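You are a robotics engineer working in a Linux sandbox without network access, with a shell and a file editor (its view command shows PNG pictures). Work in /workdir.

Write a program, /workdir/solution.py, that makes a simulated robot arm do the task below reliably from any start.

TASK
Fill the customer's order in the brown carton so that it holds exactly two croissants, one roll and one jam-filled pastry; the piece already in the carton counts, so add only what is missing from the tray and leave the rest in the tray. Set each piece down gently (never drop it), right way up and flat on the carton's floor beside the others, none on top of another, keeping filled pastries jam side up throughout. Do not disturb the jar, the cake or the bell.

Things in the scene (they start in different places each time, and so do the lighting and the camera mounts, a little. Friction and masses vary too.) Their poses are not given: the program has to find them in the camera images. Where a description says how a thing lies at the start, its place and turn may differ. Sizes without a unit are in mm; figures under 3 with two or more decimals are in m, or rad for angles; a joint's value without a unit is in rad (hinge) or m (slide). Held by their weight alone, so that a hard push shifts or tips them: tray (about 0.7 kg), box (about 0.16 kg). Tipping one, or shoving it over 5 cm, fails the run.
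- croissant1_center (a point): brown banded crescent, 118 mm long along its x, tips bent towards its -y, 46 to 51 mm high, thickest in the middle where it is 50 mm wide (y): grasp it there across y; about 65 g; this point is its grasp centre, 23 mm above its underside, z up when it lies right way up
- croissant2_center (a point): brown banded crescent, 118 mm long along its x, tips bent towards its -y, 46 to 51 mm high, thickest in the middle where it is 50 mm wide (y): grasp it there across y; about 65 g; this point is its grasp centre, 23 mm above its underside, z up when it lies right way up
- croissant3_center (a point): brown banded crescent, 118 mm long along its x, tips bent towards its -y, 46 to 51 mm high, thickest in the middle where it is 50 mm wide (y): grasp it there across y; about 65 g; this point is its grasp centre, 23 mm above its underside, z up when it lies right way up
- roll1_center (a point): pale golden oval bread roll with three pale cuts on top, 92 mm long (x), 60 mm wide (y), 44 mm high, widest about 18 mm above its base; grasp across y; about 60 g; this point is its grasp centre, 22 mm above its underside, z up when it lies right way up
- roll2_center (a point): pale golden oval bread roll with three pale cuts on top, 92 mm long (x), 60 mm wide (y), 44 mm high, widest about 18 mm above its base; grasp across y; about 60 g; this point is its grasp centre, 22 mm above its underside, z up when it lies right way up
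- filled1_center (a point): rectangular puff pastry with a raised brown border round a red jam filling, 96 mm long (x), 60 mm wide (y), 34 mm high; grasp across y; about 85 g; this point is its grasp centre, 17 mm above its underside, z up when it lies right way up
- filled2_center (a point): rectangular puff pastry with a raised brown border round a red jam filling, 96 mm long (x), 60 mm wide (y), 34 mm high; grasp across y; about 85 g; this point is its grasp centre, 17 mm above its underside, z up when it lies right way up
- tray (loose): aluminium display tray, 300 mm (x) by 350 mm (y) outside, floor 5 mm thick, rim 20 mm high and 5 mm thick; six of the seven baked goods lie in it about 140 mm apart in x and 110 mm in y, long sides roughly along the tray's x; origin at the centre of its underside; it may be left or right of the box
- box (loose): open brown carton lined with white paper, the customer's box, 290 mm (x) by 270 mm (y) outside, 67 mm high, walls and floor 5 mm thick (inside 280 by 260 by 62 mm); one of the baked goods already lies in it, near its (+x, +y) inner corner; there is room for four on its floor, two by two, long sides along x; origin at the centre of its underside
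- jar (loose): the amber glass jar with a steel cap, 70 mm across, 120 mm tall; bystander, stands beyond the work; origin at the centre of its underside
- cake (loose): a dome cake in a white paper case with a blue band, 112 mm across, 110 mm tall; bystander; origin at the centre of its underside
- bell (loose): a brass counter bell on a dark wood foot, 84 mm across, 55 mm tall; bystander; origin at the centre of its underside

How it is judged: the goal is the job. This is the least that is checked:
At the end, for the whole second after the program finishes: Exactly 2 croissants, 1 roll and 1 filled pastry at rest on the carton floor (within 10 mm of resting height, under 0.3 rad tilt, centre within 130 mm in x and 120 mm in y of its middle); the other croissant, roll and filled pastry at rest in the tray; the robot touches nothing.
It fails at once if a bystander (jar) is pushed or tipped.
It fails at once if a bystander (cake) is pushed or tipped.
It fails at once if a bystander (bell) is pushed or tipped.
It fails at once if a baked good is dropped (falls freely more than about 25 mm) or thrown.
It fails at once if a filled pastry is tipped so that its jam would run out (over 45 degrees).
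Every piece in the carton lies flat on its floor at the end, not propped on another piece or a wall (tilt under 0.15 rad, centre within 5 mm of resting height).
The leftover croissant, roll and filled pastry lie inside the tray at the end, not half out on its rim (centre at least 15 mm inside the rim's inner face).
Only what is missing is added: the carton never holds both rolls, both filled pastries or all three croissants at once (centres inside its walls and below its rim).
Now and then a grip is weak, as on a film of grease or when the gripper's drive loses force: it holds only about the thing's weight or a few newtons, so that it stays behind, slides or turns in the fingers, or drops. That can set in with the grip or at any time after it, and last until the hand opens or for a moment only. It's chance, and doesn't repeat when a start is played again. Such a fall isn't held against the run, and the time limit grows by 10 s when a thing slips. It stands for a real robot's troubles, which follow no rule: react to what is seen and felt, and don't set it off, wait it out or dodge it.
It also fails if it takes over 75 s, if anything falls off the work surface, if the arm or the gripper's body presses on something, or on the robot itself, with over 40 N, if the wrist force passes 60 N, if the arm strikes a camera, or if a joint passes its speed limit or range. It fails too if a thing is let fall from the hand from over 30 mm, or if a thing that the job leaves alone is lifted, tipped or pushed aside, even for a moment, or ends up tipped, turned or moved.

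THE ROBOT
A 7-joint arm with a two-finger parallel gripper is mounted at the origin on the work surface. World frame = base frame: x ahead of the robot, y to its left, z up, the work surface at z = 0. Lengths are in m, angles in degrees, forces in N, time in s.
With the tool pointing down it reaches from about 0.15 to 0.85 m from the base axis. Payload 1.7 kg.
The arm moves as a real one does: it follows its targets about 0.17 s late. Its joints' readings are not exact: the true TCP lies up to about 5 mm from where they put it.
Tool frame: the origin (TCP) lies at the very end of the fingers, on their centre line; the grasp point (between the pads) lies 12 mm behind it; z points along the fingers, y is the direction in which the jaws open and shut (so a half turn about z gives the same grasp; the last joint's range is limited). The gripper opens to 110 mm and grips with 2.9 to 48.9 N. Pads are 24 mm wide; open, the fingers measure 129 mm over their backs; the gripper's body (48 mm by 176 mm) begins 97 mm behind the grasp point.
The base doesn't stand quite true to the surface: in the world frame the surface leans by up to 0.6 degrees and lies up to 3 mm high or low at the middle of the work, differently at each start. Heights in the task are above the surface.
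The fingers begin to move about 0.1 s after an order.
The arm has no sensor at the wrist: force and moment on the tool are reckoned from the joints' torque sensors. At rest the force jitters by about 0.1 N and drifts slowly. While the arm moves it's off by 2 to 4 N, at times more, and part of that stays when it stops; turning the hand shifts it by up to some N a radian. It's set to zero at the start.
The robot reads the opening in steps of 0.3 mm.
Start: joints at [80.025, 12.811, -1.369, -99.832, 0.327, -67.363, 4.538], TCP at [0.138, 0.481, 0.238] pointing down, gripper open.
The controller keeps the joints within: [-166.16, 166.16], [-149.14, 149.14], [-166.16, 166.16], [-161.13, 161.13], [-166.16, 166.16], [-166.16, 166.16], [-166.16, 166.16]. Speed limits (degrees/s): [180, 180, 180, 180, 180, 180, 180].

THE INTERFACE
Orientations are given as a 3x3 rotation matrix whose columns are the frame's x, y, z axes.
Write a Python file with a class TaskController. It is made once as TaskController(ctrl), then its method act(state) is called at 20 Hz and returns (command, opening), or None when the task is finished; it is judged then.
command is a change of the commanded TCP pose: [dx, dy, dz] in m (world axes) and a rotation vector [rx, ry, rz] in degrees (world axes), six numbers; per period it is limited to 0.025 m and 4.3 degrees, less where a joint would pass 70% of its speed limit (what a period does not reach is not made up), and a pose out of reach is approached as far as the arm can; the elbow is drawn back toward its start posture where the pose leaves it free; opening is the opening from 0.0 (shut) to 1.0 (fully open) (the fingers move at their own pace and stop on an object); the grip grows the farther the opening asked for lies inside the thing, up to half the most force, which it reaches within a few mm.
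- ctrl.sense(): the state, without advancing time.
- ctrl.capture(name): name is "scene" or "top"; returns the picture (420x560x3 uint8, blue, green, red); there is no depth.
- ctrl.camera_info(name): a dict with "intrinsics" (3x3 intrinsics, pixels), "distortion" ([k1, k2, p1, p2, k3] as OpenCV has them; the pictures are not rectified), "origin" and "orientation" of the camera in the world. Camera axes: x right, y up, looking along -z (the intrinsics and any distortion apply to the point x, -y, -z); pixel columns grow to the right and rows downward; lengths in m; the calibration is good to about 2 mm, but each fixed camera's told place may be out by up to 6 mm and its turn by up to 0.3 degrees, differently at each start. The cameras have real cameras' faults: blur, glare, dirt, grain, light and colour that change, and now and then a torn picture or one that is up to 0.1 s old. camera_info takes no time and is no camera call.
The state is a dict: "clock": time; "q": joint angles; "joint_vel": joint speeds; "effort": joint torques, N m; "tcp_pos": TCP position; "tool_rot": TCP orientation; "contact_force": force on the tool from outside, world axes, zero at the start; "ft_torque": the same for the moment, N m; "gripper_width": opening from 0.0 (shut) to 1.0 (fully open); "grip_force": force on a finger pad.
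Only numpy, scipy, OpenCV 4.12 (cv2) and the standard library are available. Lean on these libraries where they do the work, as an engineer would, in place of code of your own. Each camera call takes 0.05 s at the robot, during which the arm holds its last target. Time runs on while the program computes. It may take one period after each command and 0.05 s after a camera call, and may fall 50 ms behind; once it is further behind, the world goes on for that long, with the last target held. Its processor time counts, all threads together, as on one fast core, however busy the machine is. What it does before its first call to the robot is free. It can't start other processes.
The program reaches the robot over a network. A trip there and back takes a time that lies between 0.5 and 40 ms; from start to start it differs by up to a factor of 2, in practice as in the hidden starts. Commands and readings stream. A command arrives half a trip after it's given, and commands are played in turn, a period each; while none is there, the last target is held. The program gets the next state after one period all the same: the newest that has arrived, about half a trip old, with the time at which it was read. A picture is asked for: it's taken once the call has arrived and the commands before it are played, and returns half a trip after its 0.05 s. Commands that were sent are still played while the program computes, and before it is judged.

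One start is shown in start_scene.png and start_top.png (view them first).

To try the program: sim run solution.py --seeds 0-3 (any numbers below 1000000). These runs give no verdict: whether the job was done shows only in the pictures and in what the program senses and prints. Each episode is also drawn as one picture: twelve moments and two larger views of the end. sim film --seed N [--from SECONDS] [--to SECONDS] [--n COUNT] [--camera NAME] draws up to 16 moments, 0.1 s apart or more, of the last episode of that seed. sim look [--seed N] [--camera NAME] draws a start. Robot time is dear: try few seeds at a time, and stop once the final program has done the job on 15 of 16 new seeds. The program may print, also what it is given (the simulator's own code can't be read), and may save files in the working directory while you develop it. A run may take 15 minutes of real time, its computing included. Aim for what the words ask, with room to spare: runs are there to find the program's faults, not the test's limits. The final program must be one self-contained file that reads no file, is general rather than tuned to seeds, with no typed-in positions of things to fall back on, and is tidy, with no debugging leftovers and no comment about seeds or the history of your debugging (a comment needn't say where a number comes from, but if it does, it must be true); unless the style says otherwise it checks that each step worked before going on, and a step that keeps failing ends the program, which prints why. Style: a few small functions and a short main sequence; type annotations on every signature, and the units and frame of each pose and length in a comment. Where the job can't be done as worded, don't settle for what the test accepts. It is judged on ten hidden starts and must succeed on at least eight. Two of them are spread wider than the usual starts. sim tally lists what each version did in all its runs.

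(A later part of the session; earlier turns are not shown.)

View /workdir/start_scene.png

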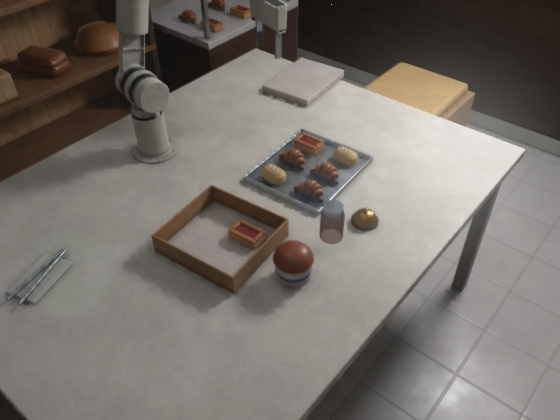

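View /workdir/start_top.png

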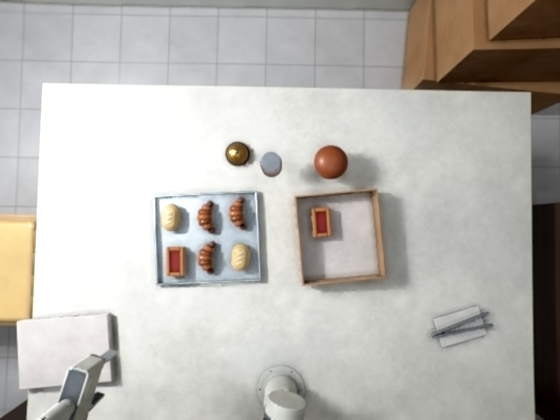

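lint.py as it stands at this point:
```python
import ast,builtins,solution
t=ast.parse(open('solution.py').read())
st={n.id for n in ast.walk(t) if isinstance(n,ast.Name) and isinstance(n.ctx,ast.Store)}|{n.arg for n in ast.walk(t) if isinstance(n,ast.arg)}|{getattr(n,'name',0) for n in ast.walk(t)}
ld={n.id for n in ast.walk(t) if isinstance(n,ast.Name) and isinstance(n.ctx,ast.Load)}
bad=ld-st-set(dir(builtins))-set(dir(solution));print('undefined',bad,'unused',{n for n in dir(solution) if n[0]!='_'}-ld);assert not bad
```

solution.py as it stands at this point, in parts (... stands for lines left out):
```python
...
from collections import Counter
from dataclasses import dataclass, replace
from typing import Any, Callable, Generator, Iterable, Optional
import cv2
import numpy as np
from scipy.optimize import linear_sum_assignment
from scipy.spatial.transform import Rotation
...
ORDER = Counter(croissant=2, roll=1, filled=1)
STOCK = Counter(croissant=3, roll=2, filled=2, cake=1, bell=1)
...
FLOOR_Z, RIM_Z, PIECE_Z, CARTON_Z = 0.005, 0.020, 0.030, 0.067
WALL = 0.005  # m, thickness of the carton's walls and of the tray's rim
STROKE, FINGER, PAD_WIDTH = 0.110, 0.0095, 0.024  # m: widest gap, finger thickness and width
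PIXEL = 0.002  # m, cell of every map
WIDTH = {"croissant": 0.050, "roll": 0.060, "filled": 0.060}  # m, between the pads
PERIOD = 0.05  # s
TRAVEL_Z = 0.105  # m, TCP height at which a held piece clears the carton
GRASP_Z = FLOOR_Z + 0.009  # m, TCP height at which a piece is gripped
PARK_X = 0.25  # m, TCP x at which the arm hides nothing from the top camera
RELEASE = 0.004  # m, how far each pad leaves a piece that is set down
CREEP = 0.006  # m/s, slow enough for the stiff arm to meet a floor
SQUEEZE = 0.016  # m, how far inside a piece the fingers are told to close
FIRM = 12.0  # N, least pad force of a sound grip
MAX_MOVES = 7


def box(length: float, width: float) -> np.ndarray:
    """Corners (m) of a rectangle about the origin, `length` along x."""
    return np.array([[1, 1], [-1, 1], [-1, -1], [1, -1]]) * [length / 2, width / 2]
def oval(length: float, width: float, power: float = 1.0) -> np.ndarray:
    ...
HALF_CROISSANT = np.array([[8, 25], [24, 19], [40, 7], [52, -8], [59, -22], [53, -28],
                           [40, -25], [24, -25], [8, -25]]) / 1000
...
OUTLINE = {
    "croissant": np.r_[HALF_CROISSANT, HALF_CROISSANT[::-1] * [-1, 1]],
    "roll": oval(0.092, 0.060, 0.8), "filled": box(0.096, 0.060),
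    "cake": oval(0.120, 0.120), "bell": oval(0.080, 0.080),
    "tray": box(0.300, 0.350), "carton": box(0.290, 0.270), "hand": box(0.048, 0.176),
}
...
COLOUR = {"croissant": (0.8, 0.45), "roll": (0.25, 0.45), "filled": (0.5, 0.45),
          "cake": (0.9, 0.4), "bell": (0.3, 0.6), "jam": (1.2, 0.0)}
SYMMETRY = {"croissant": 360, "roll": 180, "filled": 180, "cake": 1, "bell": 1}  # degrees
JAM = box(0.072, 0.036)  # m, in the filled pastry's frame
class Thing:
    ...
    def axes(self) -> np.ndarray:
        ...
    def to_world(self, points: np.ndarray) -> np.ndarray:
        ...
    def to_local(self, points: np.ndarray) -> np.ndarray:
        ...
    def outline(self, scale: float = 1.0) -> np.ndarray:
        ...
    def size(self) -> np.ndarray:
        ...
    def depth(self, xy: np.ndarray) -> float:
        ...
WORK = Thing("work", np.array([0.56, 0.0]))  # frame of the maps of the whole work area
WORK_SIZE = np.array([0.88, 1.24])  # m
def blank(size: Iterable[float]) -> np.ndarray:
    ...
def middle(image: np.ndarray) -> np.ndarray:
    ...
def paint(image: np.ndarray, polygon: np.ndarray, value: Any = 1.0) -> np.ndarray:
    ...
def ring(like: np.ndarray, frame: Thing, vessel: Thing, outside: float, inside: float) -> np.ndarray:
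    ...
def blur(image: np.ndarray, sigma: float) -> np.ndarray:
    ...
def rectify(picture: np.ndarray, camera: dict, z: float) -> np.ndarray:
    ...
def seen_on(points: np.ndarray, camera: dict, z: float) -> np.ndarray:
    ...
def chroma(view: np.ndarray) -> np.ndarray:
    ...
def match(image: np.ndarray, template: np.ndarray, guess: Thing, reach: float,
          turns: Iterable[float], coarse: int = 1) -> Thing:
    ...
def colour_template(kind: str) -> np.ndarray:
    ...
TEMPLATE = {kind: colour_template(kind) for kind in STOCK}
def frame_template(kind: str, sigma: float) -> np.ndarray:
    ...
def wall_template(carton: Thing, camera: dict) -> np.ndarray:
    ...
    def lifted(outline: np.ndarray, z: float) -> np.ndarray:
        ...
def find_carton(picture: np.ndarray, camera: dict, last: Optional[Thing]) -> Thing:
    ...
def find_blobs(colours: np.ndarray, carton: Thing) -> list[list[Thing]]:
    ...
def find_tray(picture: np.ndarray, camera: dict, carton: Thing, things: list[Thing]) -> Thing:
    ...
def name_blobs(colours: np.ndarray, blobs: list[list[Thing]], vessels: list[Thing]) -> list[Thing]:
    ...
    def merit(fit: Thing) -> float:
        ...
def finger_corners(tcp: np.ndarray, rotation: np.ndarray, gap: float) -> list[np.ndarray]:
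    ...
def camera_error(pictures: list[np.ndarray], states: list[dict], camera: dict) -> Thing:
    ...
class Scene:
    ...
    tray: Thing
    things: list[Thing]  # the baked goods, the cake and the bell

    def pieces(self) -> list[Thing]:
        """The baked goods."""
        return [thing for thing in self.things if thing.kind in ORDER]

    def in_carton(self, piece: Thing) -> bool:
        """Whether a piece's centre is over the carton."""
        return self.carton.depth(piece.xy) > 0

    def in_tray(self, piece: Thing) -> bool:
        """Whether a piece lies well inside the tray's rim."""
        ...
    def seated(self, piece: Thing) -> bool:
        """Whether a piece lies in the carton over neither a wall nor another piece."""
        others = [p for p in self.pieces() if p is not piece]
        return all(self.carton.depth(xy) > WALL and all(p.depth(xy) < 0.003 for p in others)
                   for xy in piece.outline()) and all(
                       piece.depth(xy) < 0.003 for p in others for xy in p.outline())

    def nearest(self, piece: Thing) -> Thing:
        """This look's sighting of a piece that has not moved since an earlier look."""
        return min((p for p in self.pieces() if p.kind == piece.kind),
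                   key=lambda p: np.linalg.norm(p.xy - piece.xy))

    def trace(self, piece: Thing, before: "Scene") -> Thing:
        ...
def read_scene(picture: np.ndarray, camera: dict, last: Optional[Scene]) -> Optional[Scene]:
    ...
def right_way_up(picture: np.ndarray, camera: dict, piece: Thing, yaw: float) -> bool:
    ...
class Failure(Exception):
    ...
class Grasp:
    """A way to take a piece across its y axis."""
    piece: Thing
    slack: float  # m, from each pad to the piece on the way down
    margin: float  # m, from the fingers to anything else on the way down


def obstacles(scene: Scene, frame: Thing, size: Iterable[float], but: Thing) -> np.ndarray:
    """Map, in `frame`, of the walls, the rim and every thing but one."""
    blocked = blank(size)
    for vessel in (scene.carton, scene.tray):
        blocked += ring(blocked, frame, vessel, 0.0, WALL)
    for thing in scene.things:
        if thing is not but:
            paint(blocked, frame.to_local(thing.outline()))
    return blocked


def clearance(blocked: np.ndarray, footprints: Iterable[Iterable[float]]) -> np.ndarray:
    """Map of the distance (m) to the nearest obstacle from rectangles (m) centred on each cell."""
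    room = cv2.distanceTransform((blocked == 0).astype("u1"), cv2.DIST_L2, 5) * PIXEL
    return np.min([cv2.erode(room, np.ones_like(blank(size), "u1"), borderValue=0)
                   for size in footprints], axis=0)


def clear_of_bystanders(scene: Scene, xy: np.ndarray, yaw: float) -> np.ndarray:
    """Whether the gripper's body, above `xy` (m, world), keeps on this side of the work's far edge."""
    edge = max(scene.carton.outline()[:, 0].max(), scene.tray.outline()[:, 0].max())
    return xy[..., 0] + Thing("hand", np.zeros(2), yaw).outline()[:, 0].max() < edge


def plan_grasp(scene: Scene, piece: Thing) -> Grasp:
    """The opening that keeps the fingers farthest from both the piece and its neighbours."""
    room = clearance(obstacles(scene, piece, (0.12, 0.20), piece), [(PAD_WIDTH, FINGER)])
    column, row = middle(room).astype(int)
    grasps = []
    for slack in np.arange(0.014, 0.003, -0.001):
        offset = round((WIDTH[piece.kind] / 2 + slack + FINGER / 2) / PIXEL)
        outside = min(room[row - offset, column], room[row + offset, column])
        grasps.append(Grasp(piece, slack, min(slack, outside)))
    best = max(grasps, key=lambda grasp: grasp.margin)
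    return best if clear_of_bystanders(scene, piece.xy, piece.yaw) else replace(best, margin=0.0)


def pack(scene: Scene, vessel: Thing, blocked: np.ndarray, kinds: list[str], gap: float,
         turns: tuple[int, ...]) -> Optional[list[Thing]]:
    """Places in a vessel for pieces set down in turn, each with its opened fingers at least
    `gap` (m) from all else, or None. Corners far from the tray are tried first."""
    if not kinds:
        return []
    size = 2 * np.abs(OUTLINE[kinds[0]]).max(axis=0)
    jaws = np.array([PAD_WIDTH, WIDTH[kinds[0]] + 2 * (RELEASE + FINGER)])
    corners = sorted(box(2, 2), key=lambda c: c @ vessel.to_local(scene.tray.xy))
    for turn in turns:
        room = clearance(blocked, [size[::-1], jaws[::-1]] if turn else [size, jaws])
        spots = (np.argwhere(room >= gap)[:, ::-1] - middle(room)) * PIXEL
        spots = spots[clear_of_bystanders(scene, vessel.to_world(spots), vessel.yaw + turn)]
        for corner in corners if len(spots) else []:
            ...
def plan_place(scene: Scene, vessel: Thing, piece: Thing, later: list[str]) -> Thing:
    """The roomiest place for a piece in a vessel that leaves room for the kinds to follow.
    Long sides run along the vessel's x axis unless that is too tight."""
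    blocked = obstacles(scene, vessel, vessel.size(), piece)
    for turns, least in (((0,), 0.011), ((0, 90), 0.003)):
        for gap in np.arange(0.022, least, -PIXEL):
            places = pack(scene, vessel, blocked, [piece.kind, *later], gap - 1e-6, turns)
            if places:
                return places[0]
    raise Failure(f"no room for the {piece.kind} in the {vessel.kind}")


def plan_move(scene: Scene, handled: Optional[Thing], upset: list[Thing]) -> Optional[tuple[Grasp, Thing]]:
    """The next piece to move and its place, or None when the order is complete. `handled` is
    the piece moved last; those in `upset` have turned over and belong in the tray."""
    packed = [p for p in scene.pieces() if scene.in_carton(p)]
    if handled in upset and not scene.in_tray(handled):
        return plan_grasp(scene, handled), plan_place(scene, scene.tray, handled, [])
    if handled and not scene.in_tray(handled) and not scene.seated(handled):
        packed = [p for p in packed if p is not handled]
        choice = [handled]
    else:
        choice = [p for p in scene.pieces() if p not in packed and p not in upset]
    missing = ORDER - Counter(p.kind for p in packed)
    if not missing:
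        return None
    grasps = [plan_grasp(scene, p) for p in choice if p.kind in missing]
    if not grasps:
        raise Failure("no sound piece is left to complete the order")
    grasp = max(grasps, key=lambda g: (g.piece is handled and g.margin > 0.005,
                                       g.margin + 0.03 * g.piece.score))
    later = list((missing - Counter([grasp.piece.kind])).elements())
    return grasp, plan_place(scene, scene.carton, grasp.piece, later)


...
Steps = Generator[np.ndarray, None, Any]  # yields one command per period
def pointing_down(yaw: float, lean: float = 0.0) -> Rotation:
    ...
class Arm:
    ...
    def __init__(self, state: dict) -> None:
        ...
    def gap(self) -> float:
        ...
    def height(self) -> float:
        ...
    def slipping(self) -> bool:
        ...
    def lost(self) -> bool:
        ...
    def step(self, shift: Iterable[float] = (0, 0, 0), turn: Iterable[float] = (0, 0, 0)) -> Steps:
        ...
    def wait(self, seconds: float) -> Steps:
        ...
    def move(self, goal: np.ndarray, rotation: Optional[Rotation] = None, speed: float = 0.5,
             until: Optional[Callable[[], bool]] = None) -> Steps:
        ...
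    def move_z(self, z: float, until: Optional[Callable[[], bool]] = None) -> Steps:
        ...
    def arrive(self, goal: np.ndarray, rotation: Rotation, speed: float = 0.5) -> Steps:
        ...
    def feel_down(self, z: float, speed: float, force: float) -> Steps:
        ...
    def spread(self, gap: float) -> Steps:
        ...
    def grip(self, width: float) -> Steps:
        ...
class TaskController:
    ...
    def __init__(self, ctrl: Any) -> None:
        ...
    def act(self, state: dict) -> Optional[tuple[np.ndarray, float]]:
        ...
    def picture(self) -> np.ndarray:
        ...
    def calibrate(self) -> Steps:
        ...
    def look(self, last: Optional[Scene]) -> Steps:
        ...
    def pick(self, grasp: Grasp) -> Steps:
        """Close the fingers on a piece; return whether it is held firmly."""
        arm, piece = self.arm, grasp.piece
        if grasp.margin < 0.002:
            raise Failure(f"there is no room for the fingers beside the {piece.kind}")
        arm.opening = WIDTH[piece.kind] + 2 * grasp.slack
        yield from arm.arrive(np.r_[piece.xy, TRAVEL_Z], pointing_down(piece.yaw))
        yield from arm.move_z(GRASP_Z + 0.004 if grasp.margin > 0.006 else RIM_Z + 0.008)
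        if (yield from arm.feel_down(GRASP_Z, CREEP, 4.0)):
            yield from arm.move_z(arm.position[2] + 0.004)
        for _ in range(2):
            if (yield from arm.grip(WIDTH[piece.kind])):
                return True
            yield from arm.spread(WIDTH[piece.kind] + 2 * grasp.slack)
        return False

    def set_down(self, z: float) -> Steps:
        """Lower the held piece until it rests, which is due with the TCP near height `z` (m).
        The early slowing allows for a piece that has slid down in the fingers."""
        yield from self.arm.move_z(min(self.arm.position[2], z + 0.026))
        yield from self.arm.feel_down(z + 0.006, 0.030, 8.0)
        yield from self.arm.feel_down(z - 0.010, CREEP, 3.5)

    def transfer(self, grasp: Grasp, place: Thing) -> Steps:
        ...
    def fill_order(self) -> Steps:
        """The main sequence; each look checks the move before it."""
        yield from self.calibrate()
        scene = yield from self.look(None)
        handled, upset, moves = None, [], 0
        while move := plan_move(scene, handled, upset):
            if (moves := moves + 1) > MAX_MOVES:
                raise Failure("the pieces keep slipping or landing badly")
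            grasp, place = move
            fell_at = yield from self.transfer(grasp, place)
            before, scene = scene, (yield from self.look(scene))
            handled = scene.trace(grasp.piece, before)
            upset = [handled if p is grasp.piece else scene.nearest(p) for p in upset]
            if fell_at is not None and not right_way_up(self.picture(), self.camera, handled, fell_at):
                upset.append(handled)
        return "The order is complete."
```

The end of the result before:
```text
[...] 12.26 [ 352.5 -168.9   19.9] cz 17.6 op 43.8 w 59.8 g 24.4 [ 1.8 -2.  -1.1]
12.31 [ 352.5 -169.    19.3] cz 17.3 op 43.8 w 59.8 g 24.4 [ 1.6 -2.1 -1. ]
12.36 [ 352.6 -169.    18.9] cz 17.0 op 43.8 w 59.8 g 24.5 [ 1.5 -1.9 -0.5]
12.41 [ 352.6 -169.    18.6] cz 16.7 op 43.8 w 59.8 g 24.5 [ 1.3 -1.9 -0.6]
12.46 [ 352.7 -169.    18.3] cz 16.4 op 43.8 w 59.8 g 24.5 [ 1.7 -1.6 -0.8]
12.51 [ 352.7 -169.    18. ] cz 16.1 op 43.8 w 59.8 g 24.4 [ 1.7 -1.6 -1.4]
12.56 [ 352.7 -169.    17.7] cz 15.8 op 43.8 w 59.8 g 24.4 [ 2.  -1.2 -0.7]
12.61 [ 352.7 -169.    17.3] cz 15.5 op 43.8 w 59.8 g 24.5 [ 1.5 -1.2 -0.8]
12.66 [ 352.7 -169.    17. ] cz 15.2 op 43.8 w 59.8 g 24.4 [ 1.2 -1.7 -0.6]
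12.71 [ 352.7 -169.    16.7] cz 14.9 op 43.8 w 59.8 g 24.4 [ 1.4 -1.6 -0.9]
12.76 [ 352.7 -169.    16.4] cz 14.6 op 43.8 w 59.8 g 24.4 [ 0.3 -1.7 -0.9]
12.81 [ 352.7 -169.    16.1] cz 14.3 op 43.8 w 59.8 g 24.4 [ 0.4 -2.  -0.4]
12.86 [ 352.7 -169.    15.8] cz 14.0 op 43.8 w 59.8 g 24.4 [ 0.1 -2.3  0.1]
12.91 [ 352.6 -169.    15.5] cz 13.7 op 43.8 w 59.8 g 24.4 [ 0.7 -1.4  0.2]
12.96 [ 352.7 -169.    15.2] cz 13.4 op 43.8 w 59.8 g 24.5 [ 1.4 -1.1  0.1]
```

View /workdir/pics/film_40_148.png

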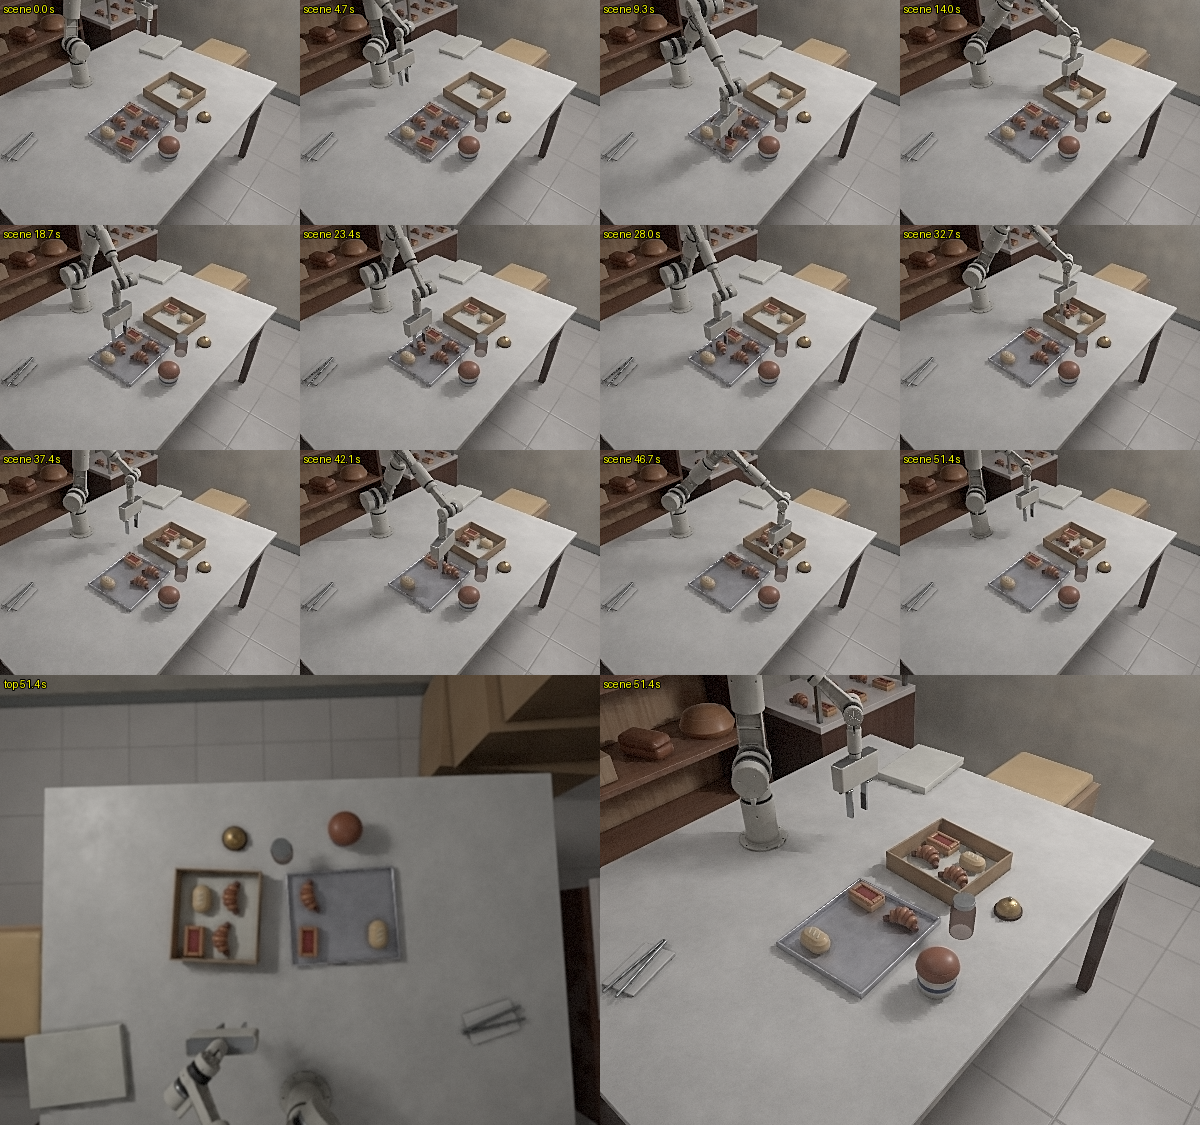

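```bash
cd /workdir; python3 - <<'E'
s=open('solution.py').read()
def sub(a,b,new):
    global s
    i=s.index(a);j=s.index(b,i) if b else len(s);s=s[:i]+new+s[j:]
def rep(a,b):
    global s
    assert s.count(a)==1,a
    s=s.replace(a,b)
rep('FIRM = 12.0  # N, least pad force of a sound grip','FIRM = 19.0  # N, least pad force of a sound grip\nMIN_MARGIN = 0.002  # m, least room beside the fingers')
rep('z + 0.006, 0.030','z + 0.008, 0.030')
rep('self.carton.depth(xy) > WALL and','self.carton.depth(xy) > WALL / 2 and')
sub('def obstacles','def clearance','''def obstacles(frame: Thing, size: Iterable[float], vessels: list[Thing], things: list[Thing]) -> np.ndarray:
    """Map, in `frame` and spanning `size` (m), of the vessels' walls and of the things."""
    blocked = blank(size)
    for vessel in vessels:
        blocked += ring(blocked, frame, vessel, 0.0, WALL)
    for thing in things:
        paint(blocked, frame.to_local(thing.outline()))
    return blocked


''')
sub('def plan_grasp','def pack','''def plan_grasp(scene: Scene, piece: Thing) -> Grasp:
    """The opening that keeps the fingers farthest from both the piece and its neighbours.
    As a last resort a finger may come down on the tray's low rim."""
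    def roomiest(vessels: list[Thing]) -> Grasp:
        blocked = obstacles(piece, (0.12, 0.20), vessels, scene.besides(piece))
        room = clearance(blocked, [(PAD_WIDTH, FINGER)])
        column, row = middle(room).astype(int)
        grasps = []
        for slack in np.arange(0.014, 0.003, -0.001):
            offset = round((WIDTH[piece.kind] / 2 + slack + FINGER / 2) / PIXEL)
            outside = min(room[row - offset, column], room[row + offset, column])
            grasps.append(Grasp(piece, slack, min(slack, float(outside))))
        return max(grasps, key=lambda grasp: grasp.margin)

    best = roomiest([scene.carton, scene.tray])
    if best.margin < MIN_MARGIN:
        best = roomiest([scene.carton])
        best = replace(best, margin=min(best.margin, MIN_MARGIN))
    return best if clear_of_bystanders(scene, piece.xy, piece.yaw) else replace(best, margin=0.0)


''')
rep('obstacles(scene, vessel, vessel.size(), piece)','obstacles(vessel, vessel.size(), [vessel], scene.besides(piece))')
rep('''    def in_carton(''','''    def besides(self, piece: Thing) -> list[Thing]:
        """All things but one."""
        return [thing for thing in self.things if thing is not piece]

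    def in_carton(''')
sub('        others = [p for p in self.pieces() if p is not piece]','    def nearest','''        overlap = max(a.depth(xy) for other in self.besides(piece)
                      for a, b in ((piece, other), (other, piece)) for xy in b.outline())
        return overlap < 0.003 and min(map(self.carton.depth, piece.outline())) > WALL / 2

''')
rep('''    if handled and not scene.in_tray(handled) and not scene.seated(handled):
        packed = [p for p in packed if p is not handled]
        choice = [handled]
    else:
        choice = [p for p in scene.pieces() if p not in packed and p not in upset]
''','''    choice = [p for p in scene.pieces() if p not in packed and p not in upset]
    astray = handled and not scene.in_tray(handled) and not scene.seated(handled)
    if astray and plan_grasp(scene, handled).margin >= MIN_MARGIN:
        packed, choice = [p for p in packed if p is not handled], [handled]
''')
rep('grasp.margin < 0.002','grasp.margin < MIN_MARGIN')
rep('arm.position[2] + 0.004)','arm.position[2] + 0.002)')
rep('''        return "The order is complete."
''','''        if not all(scene.seated(p) or scene.in_tray(p) for p in scene.pieces()):
            raise Failure("a piece lies astray and the fingers have no room to take it")
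        return "The order is complete."
''')
open('solution.py','w').write(s)
E
python3 lint.py; cat solution.py
```

```text
undefined set() unused {'TaskController'}
"""Fill the carton with two croissants, one roll and one filled pastry.

Lengths are in m, angles in degrees, forces in N and times in s. Poses are in the world
(base) frame unless a comment says otherwise; a yaw is a turn about the world's z axis.
"""
from collections import Counter
from dataclasses import dataclass, replace
from typing import Any, Callable, Generator, Iterable, Optional

import cv2
import numpy as np
from scipy.optimize import linear_sum_assignment
from scipy.spatial.transform import Rotation

cv2.setNumThreads(1)

ORDER = Counter(croissant=2, roll=1, filled=1)
STOCK = Counter(croissant=3, roll=2, filled=2, cake=1, bell=1)

# Heights above the work surface, m.
FLOOR_Z, RIM_Z, PIECE_Z, CARTON_Z = 0.005, 0.020, 0.030, 0.067
WALL = 0.005  # m, thickness of the carton's walls and of the tray's rim
STROKE, FINGER, PAD_WIDTH = 0.110, 0.0095, 0.024  # m: widest gap, finger thickness and width
PIXEL = 0.002  # m, cell of every map
WIDTH = {"croissant": 0.050, "roll": 0.060, "filled": 0.060}  # m, between the pads

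PERIOD = 0.05  # s
TRAVEL_Z = 0.105  # m, TCP height at which a held piece clears the carton
GRASP_Z = FLOOR_Z + 0.009  # m, TCP height at which a piece is gripped
PARK_X = 0.25  # m, TCP x at which the arm hides nothing from the top camera
RELEASE = 0.004  # m, how far each pad leaves a piece that is set down
CREEP = 0.006  # m/s, slow enough for the stiff arm to meet a floor
SQUEEZE = 0.016  # m, how far inside a piece the fingers are told to close
FIRM = 19.0  # N, least pad force of a sound grip
MIN_MARGIN = 0.002  # m, least room beside the fingers
MAX_MOVES = 7


def box(length: float, width: float) -> np.ndarray:
    """Corners (m) of a rectangle about the origin, `length` along x."""
    return np.array([[1, 1], [-1, 1], [-1, -1], [1, -1]]) * [length / 2, width / 2]


def oval(length: float, width: float, power: float = 1.0) -> np.ndarray:
    """Outline (m) of an ellipse about the origin; a power under 1 makes it squarer."""
    turn = np.linspace(0, 2 * np.pi, 32, endpoint=False)
    unit = np.c_[np.cos(turn), np.sin(turn)]
    return np.sign(unit) * np.abs(unit) ** power * [length / 2, width / 2]


HALF_CROISSANT = np.array([[8, 25], [24, 19], [40, 7], [52, -8], [59, -22], [53, -28],
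                           [40, -25], [24, -25], [8, -25]]) / 1000
# Outlines seen from above, m, each in its thing's own frame.
OUTLINE = {
    "croissant": np.r_[HALF_CROISSANT, HALF_CROISSANT[::-1] * [-1, 1]],
    "roll": oval(0.092, 0.060, 0.8), "filled": box(0.096, 0.060),
    "cake": oval(0.120, 0.120), "bell": oval(0.080, 0.080),
    "tray": box(0.300, 0.350), "carton": box(0.290, 0.270), "hand": box(0.048, 0.176),
}
# Colours as (redness, yellowness); only their proportions matter.
COLOUR = {"croissant": (0.8, 0.45), "roll": (0.25, 0.45), "filled": (0.5, 0.45),
          "cake": (0.9, 0.4), "bell": (0.3, 0.6), "jam": (1.2, 0.0)}
SYMMETRY = {"croissant": 360, "roll": 180, "filled": 180, "cake": 1, "bell": 1}  # degrees
JAM = box(0.072, 0.036)  # m, in the filled pastry's frame


@dataclass(frozen=True, eq=False)
class Thing:
    """Something that lies on the work surface; its pose also serves as a planar frame."""
    kind: str
    xy: np.ndarray  # m, world
    yaw: float = 0.0  # degrees, of its x axis
    score: float = 0.0  # correlation of its template with the picture

    def axes(self) -> np.ndarray:
        """Its x and y axes in the world, as columns."""
        c, s = np.cos(np.radians(self.yaw)), np.sin(np.radians(self.yaw))
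        return np.array([[c, -s], [s, c]])

    def to_world(self, points: np.ndarray) -> np.ndarray:
        """Points (m) from its own frame into the world."""
        return points @ self.axes().T + self.xy

    def to_local(self, points: np.ndarray) -> np.ndarray:
        """Points (m) from the world into its own frame."""
        return (points - self.xy) @ self.axes()

    def outline(self, scale: float = 1.0) -> np.ndarray:
        """Its outline, m, world."""
        return self.to_world(OUTLINE[self.kind] * scale)

    def size(self) -> np.ndarray:
        """Length and width (m) of the box about its origin that holds its outline."""
        return 2 * np.abs(OUTLINE[self.kind]).max(axis=0)

    def depth(self, xy: np.ndarray) -> float:
        """How far (m) a world point lies inside its outline; negative outside."""
        return cv2.pointPolygonTest(self.outline().astype("f4"), tuple(map(float, xy)), True)


# ---------------------------------------------------------------- maps
# A map is an image of a level plane about a frame's origin: columns run along the
# frame's x axis and rows along its y axis, PIXEL apart.

WORK = Thing("work", np.array([0.56, 0.0]))  # frame of the maps of the whole work area
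WORK_SIZE = np.array([0.88, 1.24])  # m


def blank(size: Iterable[float]) -> np.ndarray:
    """An empty map that spans `size` (m, x and y)."""
    return np.zeros([2 * round(s / PIXEL / 2) + 1 for s in size][::-1], "f4")


def middle(image: np.ndarray) -> np.ndarray:
    """Column and row of a map's origin."""
    return (np.array(image.shape[1::-1]) - 1) / 2


def paint(image: np.ndarray, polygon: np.ndarray, value: Any = 1.0) -> np.ndarray:
    """Fill a polygon (m, the map's frame) in a map."""
    corners = np.round((polygon / PIXEL + middle(image)) * 16).astype(np.int32)
    return cv2.fillPoly(image, [corners], value, shift=4)


def ring(like: np.ndarray, frame: Thing, vessel: Thing, outside: float, inside: float) -> np.ndarray:
    """Map, in `frame`, of a band reaching `outside` and `inside` (m) of a vessel's outline."""
    outer, inner = (frame.to_local(vessel.to_world(box(*vessel.size() + 2 * grown)))
                    for grown in (outside, -inside - PIXEL / 2))
    return paint(paint(np.zeros_like(like), outer), inner, 0)


def blur(image: np.ndarray, sigma: float) -> np.ndarray:
    """A map smoothed over `sigma` (m)."""
    return cv2.GaussianBlur(image, (0, 0), sigma / PIXEL)


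def rectify(picture: np.ndarray, camera: dict, z: float) -> np.ndarray:
    """The work area's map at height `z` (m, world), from a camera's picture."""
    grid = blank(WORK_SIZE)
    corner = np.r_[WORK.xy - middle(grid) * PIXEL, z] - camera["origin"]
    cell_to_ray = (camera["orientation"] * [1, -1, -1]).T @ np.c_[np.eye(3, 2) * PIXEL, corner]
    maps = cv2.initUndistortRectifyMap(camera["intrinsics"], camera["distortion"],
                                       np.linalg.inv(cell_to_ray), np.eye(3),
                                       grid.shape[::-1], cv2.CV_32FC1)
    return cv2.remap(picture, *maps, cv2.INTER_LINEAR, borderMode=cv2.BORDER_REPLICATE)


def seen_on(points: np.ndarray, camera: dict, z: float) -> np.ndarray:
    """Where world points (m, x y z) appear on the map at height `z` (m, world x y)."""
    rays = points - camera["origin"]
    return camera["origin"][:2] + rays[:, :2] * (z - camera["origin"][2]) / rays[:, 2:]


def chroma(view: np.ndarray) -> np.ndarray:
    """Redness and yellowness of a colour map, with the work surface taken as grey."""
    blue, green, red = cv2.split(view / np.median(view[::4, ::4], axis=(0, 1)).astype("f4"))
    return np.dstack([red - green, green - blue]) / ((blue + green + red) / 3 + 0.25)[..., None]


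def match(image: np.ndarray, template: np.ndarray, guess: Thing, reach: float,
          turns: Iterable[float], coarse: int = 1) -> Thing:
    """The pose, within `reach` (m) and `turns` (degrees) of the guess, at which a template
    fits a map of the work area best. The search visits every `coarse`-th cell."""
    template = template[::coarse, ::coarse]
    margin = round(reach / PIXEL / coarse)
    size = np.array(template.shape[1::-1]) + 2 * margin
    best = replace(guess, score=-1.0)
    for turn in turns:
        frame = replace(guess, yaw=guess.yaw + turn)
        corner = WORK.to_local(frame.to_world(-(size - 1) / 2 * coarse * PIXEL))
        warp = np.c_[frame.axes() * coarse, corner / PIXEL + middle(image)]
        patch = cv2.warpAffine(image, warp, tuple(size), borderMode=cv2.BORDER_REPLICATE,
                               flags=cv2.INTER_LINEAR | cv2.WARP_INVERSE_MAP)
        _, score, _, cell = cv2.minMaxLoc(cv2.matchTemplate(patch, template, cv2.TM_CCOEFF_NORMED))
        if score > best.score:
            shift = (np.array(cell) - margin) * coarse * PIXEL
            best = replace(frame, xy=frame.to_world(shift), score=score)
    return best


# ---------------------------------------------------------------- perception

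def colour_template(kind: str) -> np.ndarray:
    """A baked good or a bystander as it looks in a chroma map."""
    image = np.dstack([blank(2 * np.abs(OUTLINE[kind]).max(axis=0) + 0.024)] * 2)
    paint(image, OUTLINE[kind], COLOUR[kind])
    if kind == "filled":
        paint(image, JAM, COLOUR["jam"])
    return blur(image, 0.004)


TEMPLATE = {kind: colour_template(kind) for kind in STOCK}


def frame_template(kind: str, sigma: float) -> np.ndarray:
    """The top edge of the tray or the carton, smoothed over `sigma` (m)."""
    size = np.ptp(OUTLINE[kind], axis=0)
    return blur(paint(paint(blank(size + 0.04), box(*size)), box(*size - 2 * WALL - PIXEL), 0), sigma)


def wall_template(carton: Thing, camera: dict) -> np.ndarray:
    """The carton's brown walls, in perspective, on the map at the height of their top."""
    def lifted(outline: np.ndarray, z: float) -> np.ndarray:
        return carton.to_local(seen_on(np.c_[carton.to_world(outline), [z] * 4], camera, CARTON_Z))

    size = carton.size()
    outer, inner = box(*size), box(*size - 2 * WALL)
    body = cv2.convexHull(np.r_[outer, lifted(outer, 0.0)].astype("f4"))[:, 0]
    floor = paint(blank(size + 0.06), inner) * paint(blank(size + 0.06), lifted(inner, FLOOR_Z))
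    return blur(paint(blank(size + 0.06), body) - cv2.erode(floor, np.ones((2, 2))), 0.003)


def find_carton(picture: np.ndarray, camera: dict, last: Optional[Thing]) -> Thing:
    """Fit the carton to the thin brown lines in the picture."""
    warmth = blur(chroma(rectify(picture, camera, CARTON_Z)).sum(axis=2), 0.002)
    lines = np.clip(cv2.morphologyEx(warmth, cv2.MORPH_TOPHAT, np.ones((15, 15))), 0, 0.3)
    if last is None:
        rough = match(blur(lines, 0.004), frame_template("carton", 0.007),
                      replace(WORK, kind="carton"), 0.40, np.arange(-45, 45, 4), coarse=4)
        guesses = [rough, replace(rough, yaw=rough.yaw + 90)]
    else:
        guesses = [last]
    fits = [match(lines, wall_template(g, camera), g, 0.024, np.arange(-4, 4.1, 1)) for g in guesses]
    best = max(fits, key=lambda fit: fit.score)
    return match(lines, wall_template(best, camera), best, 0.004, np.arange(-1, 1.1, 0.25))


def find_blobs(colours: np.ndarray, carton: Thing) -> list[list[Thing]]:
    """For each solid warm blob in a chroma map, the fit of every kind of thing, best first."""
    solid = cv2.morphologyEx(blur(colours.sum(axis=2), 0.002), cv2.MORPH_OPEN, np.ones((11, 11)))
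    solid = cv2.morphologyEx(solid, cv2.MORPH_TOPHAT, np.ones((71, 71)))
    solid *= 1 - ring(solid, WORK, carton, 0.016, 0.016)
    blobs = []
    for _ in range(2 * STOCK.total()):
        peak = cv2.minMaxLoc(blur(solid, 0.010))[3]
        xy = WORK.to_world((peak - middle(solid)) * PIXEL)
        fits = sorted((match(colours, TEMPLATE[kind], Thing(kind, xy), 0.024,
                             np.arange(0, SYMMETRY[kind], 15), coarse=2) for kind in STOCK),
                      key=lambda fit: -fit.score)
        paint(solid, WORK.to_local(fits[0].outline(1.25)), 0)
        cv2.circle(solid, peak, 10, 0, -1)
        if all(np.linalg.norm(fits[0].xy - other[0].xy) > 0.030 for other in blobs):
            blobs.append(fits)
        if sum(blob[0].score > 0.86 for blob in blobs) == STOCK.total():
            break
    return blobs


def find_tray(picture: np.ndarray, camera: dict, carton: Thing, things: list[Thing]) -> Thing:
    """Fit the tray's rim to the sharp edges around the things outside the carton."""
    grey = np.log(rectify(picture, camera, RIM_Z).mean(axis=2) + 10)
    edges = np.minimum(np.abs(blur(grey, 0.002) - blur(grey, 0.005)), 0.06)
    for thing in [carton, *things]:
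        paint(edges, WORK.to_local(thing.outline(1.15)), 0)
    centre = np.median([t.xy for t in things if carton.depth(t.xy) < 0], axis=0)
    rough = match(blur(edges, 0.004), frame_template("tray", 0.006), Thing("tray", centre),
                  0.15, np.arange(-90, 90, 3), coarse=3)
    return match(edges, frame_template("tray", 0.003), rough, 0.010, np.arange(-3, 3.1, 0.5))


def name_blobs(colours: np.ndarray, blobs: list[list[Thing]], vessels: list[Thing]) -> list[Thing]:
    """Share the known stock out among the blobs, expecting baked goods inside the vessels and
    bystanders outside, and refine each pose."""
    def merit(fit: Thing) -> float:
        inside = any(vessel.depth(fit.xy) > 0 for vessel in vessels)
        return fit.score - 0.15 * (inside != (fit.kind in ORDER))

    table = [[fit for kind in STOCK.elements() for fit in blob if fit.kind == kind] for blob in blobs]
    rows, columns = linear_sum_assignment([[merit(fit) for fit in row] for row in table], maximize=True)
    chosen = [table[row][column] for row, column in zip(rows, columns)]
    things = [match(colours, TEMPLATE[t.kind], t, 0.006, np.arange(-12, 12.1, 1.5)) for t in chosen]
    return [thing for thing in things if thing.score > 0.6]


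def finger_corners(tcp: np.ndarray, rotation: np.ndarray, gap: float) -> list[np.ndarray]:
    """Corners (m, world) of the two fingers' last 60 mm, `gap` (m) apart."""
    section = box(PAD_WIDTH, FINGER)
    return [np.array([[x, y + side * (gap + FINGER) / 2, z] for x, y in section for z in (0, -0.06)])
            @ rotation.T + tcp for side in (-1, 1)]


def camera_error(pictures: list[np.ndarray], states: list[dict], camera: dict) -> Thing:
    """Where the camera sees the fingers less where the arm reports them (m, world x y),
    from what differs between two pictures of the same pose with different openings."""
    tcp, rotation = states[0]["tcp_pos"], states[0]["tool_rot"]
    first, second = (np.log(rectify(p, camera, tcp[2]).mean(axis=2) + 10) for p in pictures)
    change = np.abs(first - second - np.median(first - second))
    template = blank((0.044, 0.150))
    for state in states:
        for corners in finger_corners(tcp, rotation, state["gripper_width"] * STROKE):
            flat = (seen_on(corners, camera, tcp[2]) - tcp[:2]).astype("f4")
            paint(template, cv2.convexHull(flat)[:, 0])
    fit = match(change, blur(template, 0.002), Thing("fingers", tcp[:2]), 0.020, [0])
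    return replace(fit, xy=fit.xy - tcp[:2])


@dataclass(frozen=True)
class Scene:
    """All that one look shows."""
    carton: Thing
    tray: Thing
    things: list[Thing]  # the baked goods, the cake and the bell

    def pieces(self) -> list[Thing]:
        """The baked goods."""
        return [thing for thing in self.things if thing.kind in ORDER]
< truncated lines 308-418 >
...rasps.append(Grasp(piece, slack, min(slack, float(outside))))
        return max(grasps, key=lambda grasp: grasp.margin)

    best = roomiest([scene.carton, scene.tray])
    if best.margin < MIN_MARGIN:
        best = roomiest([scene.carton])
        best = replace(best, margin=min(best.margin, MIN_MARGIN))
    return best if clear_of_bystanders(scene, piece.xy, piece.yaw) else replace(best, margin=0.0)


def pack(scene: Scene, vessel: Thing, blocked: np.ndarray, kinds: list[str], gap: float,
         turns: tuple[int, ...]) -> Optional[list[Thing]]:
    """Places in a vessel for pieces set down in turn, each with its opened fingers at least
    `gap` (m) from all else, or None. Corners far from the tray are tried first."""
    if not kinds:
        return []
    size = 2 * np.abs(OUTLINE[kinds[0]]).max(axis=0)
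    jaws = np.array([PAD_WIDTH, WIDTH[kinds[0]] + 2 * (RELEASE + FINGER)])
    corners = sorted(box(2, 2), key=lambda c: c @ vessel.to_local(scene.tray.xy))
    for turn in turns:
        room = clearance(blocked, [size[::-1], jaws[::-1]] if turn else [size, jaws])
        spots = (np.argwhere(room >= gap)[:, ::-1] - middle(room)) * PIXEL
        spots = spots[clear_of_bystanders(scene, vessel.to_world(spots), vessel.yaw + turn)]
        for corner in corners if len(spots) else []:
            place = Thing(kinds[0], vessel.to_world(spots[np.argmax(spots @ corner)]), vessel.yaw + turn)
            taken = paint(blocked.copy(), vessel.to_local(place.to_world(box(*size))))
            rest = pack(scene, vessel, taken, kinds[1:], gap, turns)
            if rest is not None:
                return [place, *rest]
    return None


def plan_place(scene: Scene, vessel: Thing, piece: Thing, later: list[str]) -> Thing:
    """The roomiest place for a piece in a vessel that leaves room for the kinds to follow.
    Long sides run along the vessel's x axis unless that is too tight."""
    blocked = obstacles(vessel, vessel.size(), [vessel], scene.besides(piece))
    for turns, least in (((0,), 0.011), ((0, 90), 0.003)):
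        for gap in np.arange(0.022, least, -PIXEL):
            places = pack(scene, vessel, blocked, [piece.kind, *later], gap - 1e-6, turns)
            if places:
                return places[0]
    raise Failure(f"no room for the {piece.kind} in the {vessel.kind}")


def plan_move(scene: Scene, handled: Optional[Thing], upset: list[Thing]) -> Optional[tuple[Grasp, Thing]]:
    """The next piece to move and its place, or None when the order is complete. `handled` is
    the piece moved last; those in `upset` have turned over and belong in the tray."""
    packed = [p for p in scene.pieces() if scene.in_carton(p)]
    if handled in upset and not scene.in_tray(handled):
        return plan_grasp(scene, handled), plan_place(scene, scene.tray, handled, [])
    choice = [p for p in scene.pieces() if p not in packed and p not in upset]
    astray = handled and not scene.in_tray(handled) and not scene.seated(handled)
    if astray and plan_grasp(scene, handled).margin >= MIN_MARGIN:
        packed, choice = [p for p in packed if p is not handled], [handled]
    missing = ORDER - Counter(p.kind for p in packed)
    if not missing:
        return None
    grasps = [plan_grasp(scene, p) for p in choice if p.kind in missing]
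    if not grasps:
        raise Failure("no sound piece is left to complete the order")
    grasp = max(grasps, key=lambda g: (g.piece is handled and g.margin > 0.005,
                                       g.margin + 0.03 * g.piece.score))
    later = list((missing - Counter([grasp.piece.kind])).elements())
    return grasp, plan_place(scene, scene.carton, grasp.piece, later)


# ---------------------------------------------------------------- motion

Steps = Generator[np.ndarray, None, Any]  # yields one command per period


def pointing_down(yaw: float, lean: float = 0.0) -> Rotation:
    """Tool orientation with its x axis along the line at `yaw`, fingers leaning ahead by `lean`."""
    return Rotation.from_euler("xzy", [180, (yaw + 90) % 180 - 90, -lean], degrees=True)


class Arm:
    """Turns moves into commands and watches the grip."""

    def __init__(self, state: dict) -> None:
        self.state = state
        self.position = np.array(state["tcp_pos"])  # m, world: the commanded TCP
        self.rotation = Rotation.from_matrix(state["tool_rot"])
        self.opening = STROKE  # m, the commanded gap
        self.held: Optional[float] = None  # m, gap at which the piece in the hand was gripped

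    def gap(self) -> float:
        """The measured gap between the pads, m."""
        return self.state["gripper_width"] * STROKE

    def height(self) -> float:
        """The measured height of the TCP, m, world."""
        return self.state["tcp_pos"][2]

    def slipping(self) -> bool:
        """Whether the grip has gone weak or the piece is sliding out of it."""
        return self.state["grip_force"] < FIRM or self.gap() < self.held - 0.003

    def lost(self) -> bool:
        """Whether the fingers have closed on where the held piece was."""
        return self.held is not None and self.gap() < self.opening + 0.002

    def step(self, shift: Iterable[float] = (0, 0, 0), turn: Iterable[float] = (0, 0, 0)) -> Steps:
        """One period: shift (m) and turn (rotation vector) the commanded TCP, world axes."""
        self.position = self.position + shift
        self.rotation = Rotation.from_rotvec(turn, degrees=True) * self.rotation
        yield np.r_[shift, turn]

    def wait(self, seconds: float) -> Steps:
        """Hold the target."""
        for _ in range(round(seconds / PERIOD)):
            yield from self.step()

    def move(self, goal: np.ndarray, rotation: Optional[Rotation] = None, speed: float = 0.5,
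             until: Optional[Callable[[], bool]] = None) -> Steps:
        """Glide straight to `goal` (m, world) at up to `speed` (m/s), or until a condition
        holds; by default that is the loss of the held piece."""
        shift = goal - self.position
        turn = ((rotation or self.rotation) * self.rotation.inv()).as_rotvec(degrees=True)
        length = np.linalg.norm(shift)
        seconds = max(1.5 * length / speed, np.sqrt(6 * length / 1.5), 1.5 * np.linalg.norm(turn) / 70)
        phase = np.linspace(0, 1, int(seconds / PERIOD) + 2)
        for share in np.diff(phase ** 2 * (3 - 2 * phase)):
            if (until or self.lost)():
                return
            yield from self.step(share * shift, share * turn)

    def move_z(self, z: float, until: Optional[Callable[[], bool]] = None) -> Steps:
        """Glide straight up or down to height `z` (m, world)."""
        yield from self.move(np.r_[self.position[:2], z], speed=0.2, until=until)

    def arrive(self, goal: np.ndarray, rotation: Rotation, speed: float = 0.5) -> Steps:
        """Move to a pose (m, world) and check that the arm is there."""
        for _ in range(3):
            yield from self.move(goal, rotation, speed)
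            for _ in range(16):
                tool = Rotation.from_matrix(self.state["tool_rot"])
                there = (np.linalg.norm(self.state["tcp_pos"] - goal) < 0.002
                         and (tool * rotation.inv()).magnitude() < np.radians(1))
                if there or self.lost():
                    return
                yield from self.step()
            self.position, self.rotation = np.array(self.state["tcp_pos"]), tool
        raise Failure(f"the arm does not reach {np.round(goal, 3)}")

    def feel_down(self, z: float, speed: float, force: float) -> Steps:
        """Lower the target to height `z` (m, world) at `speed` (m/s). If the upward force
        grows by `force` (N) on the way, ease off and return True."""
        forces = []
        while self.position[2] > z and not self.lost():
            forces.append(self.state["contact_force"][2])
            if forces[-1] - np.median(forces[:8]) > force:
                # The arm lags its target: a brief overshoot upward stops it sooner.
                yield from self.step([0, 0, self.height() + 0.005 - self.position[2]])
                yield from self.step([0, 0, -0.0045])
                return True
            yield from self.step([0, 0, -speed * PERIOD])
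        return False

    def spread(self, gap: float) -> Steps:
        """Let go of any piece and bring the pads `gap` (m) apart."""
        self.held, self.opening = None, min(gap, STROKE)
        for _ in range(40):
            yield from self.step()
            if abs(self.gap() - self.opening) < 0.001:
                return
        raise Failure("the fingers do not follow")

    def grip(self, width: float) -> Steps:
        """Close gently on a piece of about `width` (m); return whether it is held firmly."""
        while self.opening > width - SQUEEZE:
            self.opening -= 0.002 if self.state["grip_force"] < FIRM else 0.008
            yield from self.step()
        yield from self.wait(0.2)
        self.held, self.opening = self.gap(), self.gap() - SQUEEZE
        return not self.slipping()


# ---------------------------------------------------------------- the job

class TaskController:
    """Looks, moves one piece, and looks again until the order is complete."""

    def __init__(self, ctrl: Any) -> None:
        self.ctrl = ctrl
        self.camera = dict(ctrl.camera_info("top"))
        self.arm = Arm(ctrl.sense())
        self.steps = self.fill_order()

    def act(self, state: dict) -> Optional[tuple[np.ndarray, float]]:
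        """The next command and opening, or None at the end."""
        self.arm.state = state
        try:
            return next(self.steps), float(np.clip(self.arm.opening / STROKE, 0, 1))
        except StopIteration as end:
            print(end.value)
        except Failure as reason:
            print(f"Stopped: {reason}.")
        return None

    def picture(self) -> np.ndarray:
        """The median of three top pictures, which removes torn ones and some grain."""
        return np.median([self.ctrl.capture("top") for _ in range(3)], axis=0).astype("f4")

    def calibrate(self) -> Steps:
        """Show the fingers to the top camera and shift its told place to agree with the arm."""
        for aside in (0.0, 0.05, -0.05):
            spot = np.array([PARK_X + 0.02, self.camera["origin"][1] + aside, TRAVEL_Z])
            yield from self.arm.arrive(spot, pointing_down(0, lean=8))
            pictures, states = [], []
            for gap in (STROKE, 0.04):
                yield from self.arm.spread(gap)
                yield from self.arm.wait(0.2)
                pictures.append(self.picture())
                states.append(self.arm.state)
            error = camera_error(pictures, states, self.camera)
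            if error.score > 0.65:
                self.camera["origin"] = self.camera["origin"] - np.r_[error.xy, 0]
                return
        raise Failure("the top camera does not show the fingers")

    def look(self, last: Optional[Scene]) -> Steps:
        """Draw the arm back out of the top camera's way and return the scene."""
        yield from self.arm.move(np.array([PARK_X, np.clip(self.arm.position[1], -0.2, 0.2), TRAVEL_Z]),
                                 pointing_down(0))
        for _ in range(3):
            yield from self.arm.wait(0.2)
            scene = read_scene(self.picture(), self.camera, last)
            if scene:
                return scene
        raise Failure("the carton, the tray and the seven pieces are not all recognised")

    def pick(self, grasp: Grasp) -> Steps:
        """Close the fingers on a piece; return whether it is held firmly."""
        arm, piece = self.arm, grasp.piece
        if grasp.margin < MIN_MARGIN:
            raise Failure(f"there is no room for the fingers beside the {piece.kind}")
        arm.opening = WIDTH[piece.kind] + 2 * grasp.slack
        yield from arm.arrive(np.r_[piece.xy, TRAVEL_Z], pointing_down(piece.yaw))
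        yield from arm.move_z(GRASP_Z + 0.004 if grasp.margin > 0.006 else RIM_Z + 0.008)
        if (yield from arm.feel_down(GRASP_Z, CREEP, 4.0)):
            yield from arm.move_z(arm.position[2] + 0.002)
        for _ in range(2):
            if (yield from arm.grip(WIDTH[piece.kind])):
                return True
            yield from arm.spread(WIDTH[piece.kind] + 2 * grasp.slack)
        return False

    def set_down(self, z: float) -> Steps:
        """Lower the held piece until it rests, which is due with the TCP near height `z` (m).
        The early slowing allows for a piece that has slid down in the fingers."""
        yield from self.arm.move_z(min(self.arm.position[2], z + 0.026))
        yield from self.arm.feel_down(z + 0.008, 0.030, 8.0)
        yield from self.arm.feel_down(z - 0.010, CREEP, 3.5)

    def transfer(self, grasp: Grasp, place: Thing) -> Steps:
        """Move one piece and leave the empty hand above the work. A piece that slips during
        the lift is put back. Returns the piece's yaw if it fell from a height, else None."""
        arm, piece, fell_at = self.arm, grasp.piece, None
        if (yield from self.pick(grasp)):
            z, start = arm.height(), arm.rotation
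            yield from arm.move_z(TRAVEL_Z, until=arm.slipping)
            if arm.slipping():
                print(f"The grip on the {piece.kind} gave way during the lift.")
            else:
                yield from arm.arrive(np.r_[place.xy, TRAVEL_Z], pointing_down(place.yaw), speed=0.4)
            yield from self.set_down(z)
            if arm.lost():
                print(f"The {piece.kind} slipped out of the fingers.")
                if arm.height() > z + 0.045:
                    fell_at = piece.yaw + (arm.rotation * start.inv()).as_rotvec(degrees=True)[2]
            yield from arm.spread(max(WIDTH[piece.kind], arm.gap()) + 2 * RELEASE)
        yield from arm.move_z(TRAVEL_Z)
        return fell_at

    def fill_order(self) -> Steps:
        """The main sequence; each look checks the move before it."""
        yield from self.calibrate()
        scene = yield from self.look(None)
        handled, upset, moves = None, [], 0
        while move := plan_move(scene, handled, upset):
            if (moves := moves + 1) > MAX_MOVES:
                raise Failure("the pieces keep slipping or landing badly")
            grasp, place = move
            fell_at = yield from self.transfer(grasp, place)
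            before, scene = scene, (yield from self.look(scene))
            handled = scene.trace(grasp.piece, before)
            upset = [handled if p is grasp.piece else scene.nearest(p) for p in upset]
            if fell_at is not None and not right_way_up(self.picture(), self.camera, handled, fell_at):
                upset.append(handled)
        if not all(scene.seated(p) or scene.in_tray(p) for p in scene.pieces()):
            raise Failure("a piece lies astray and the fingers have no room to take it")
        return "The order is complete."
```

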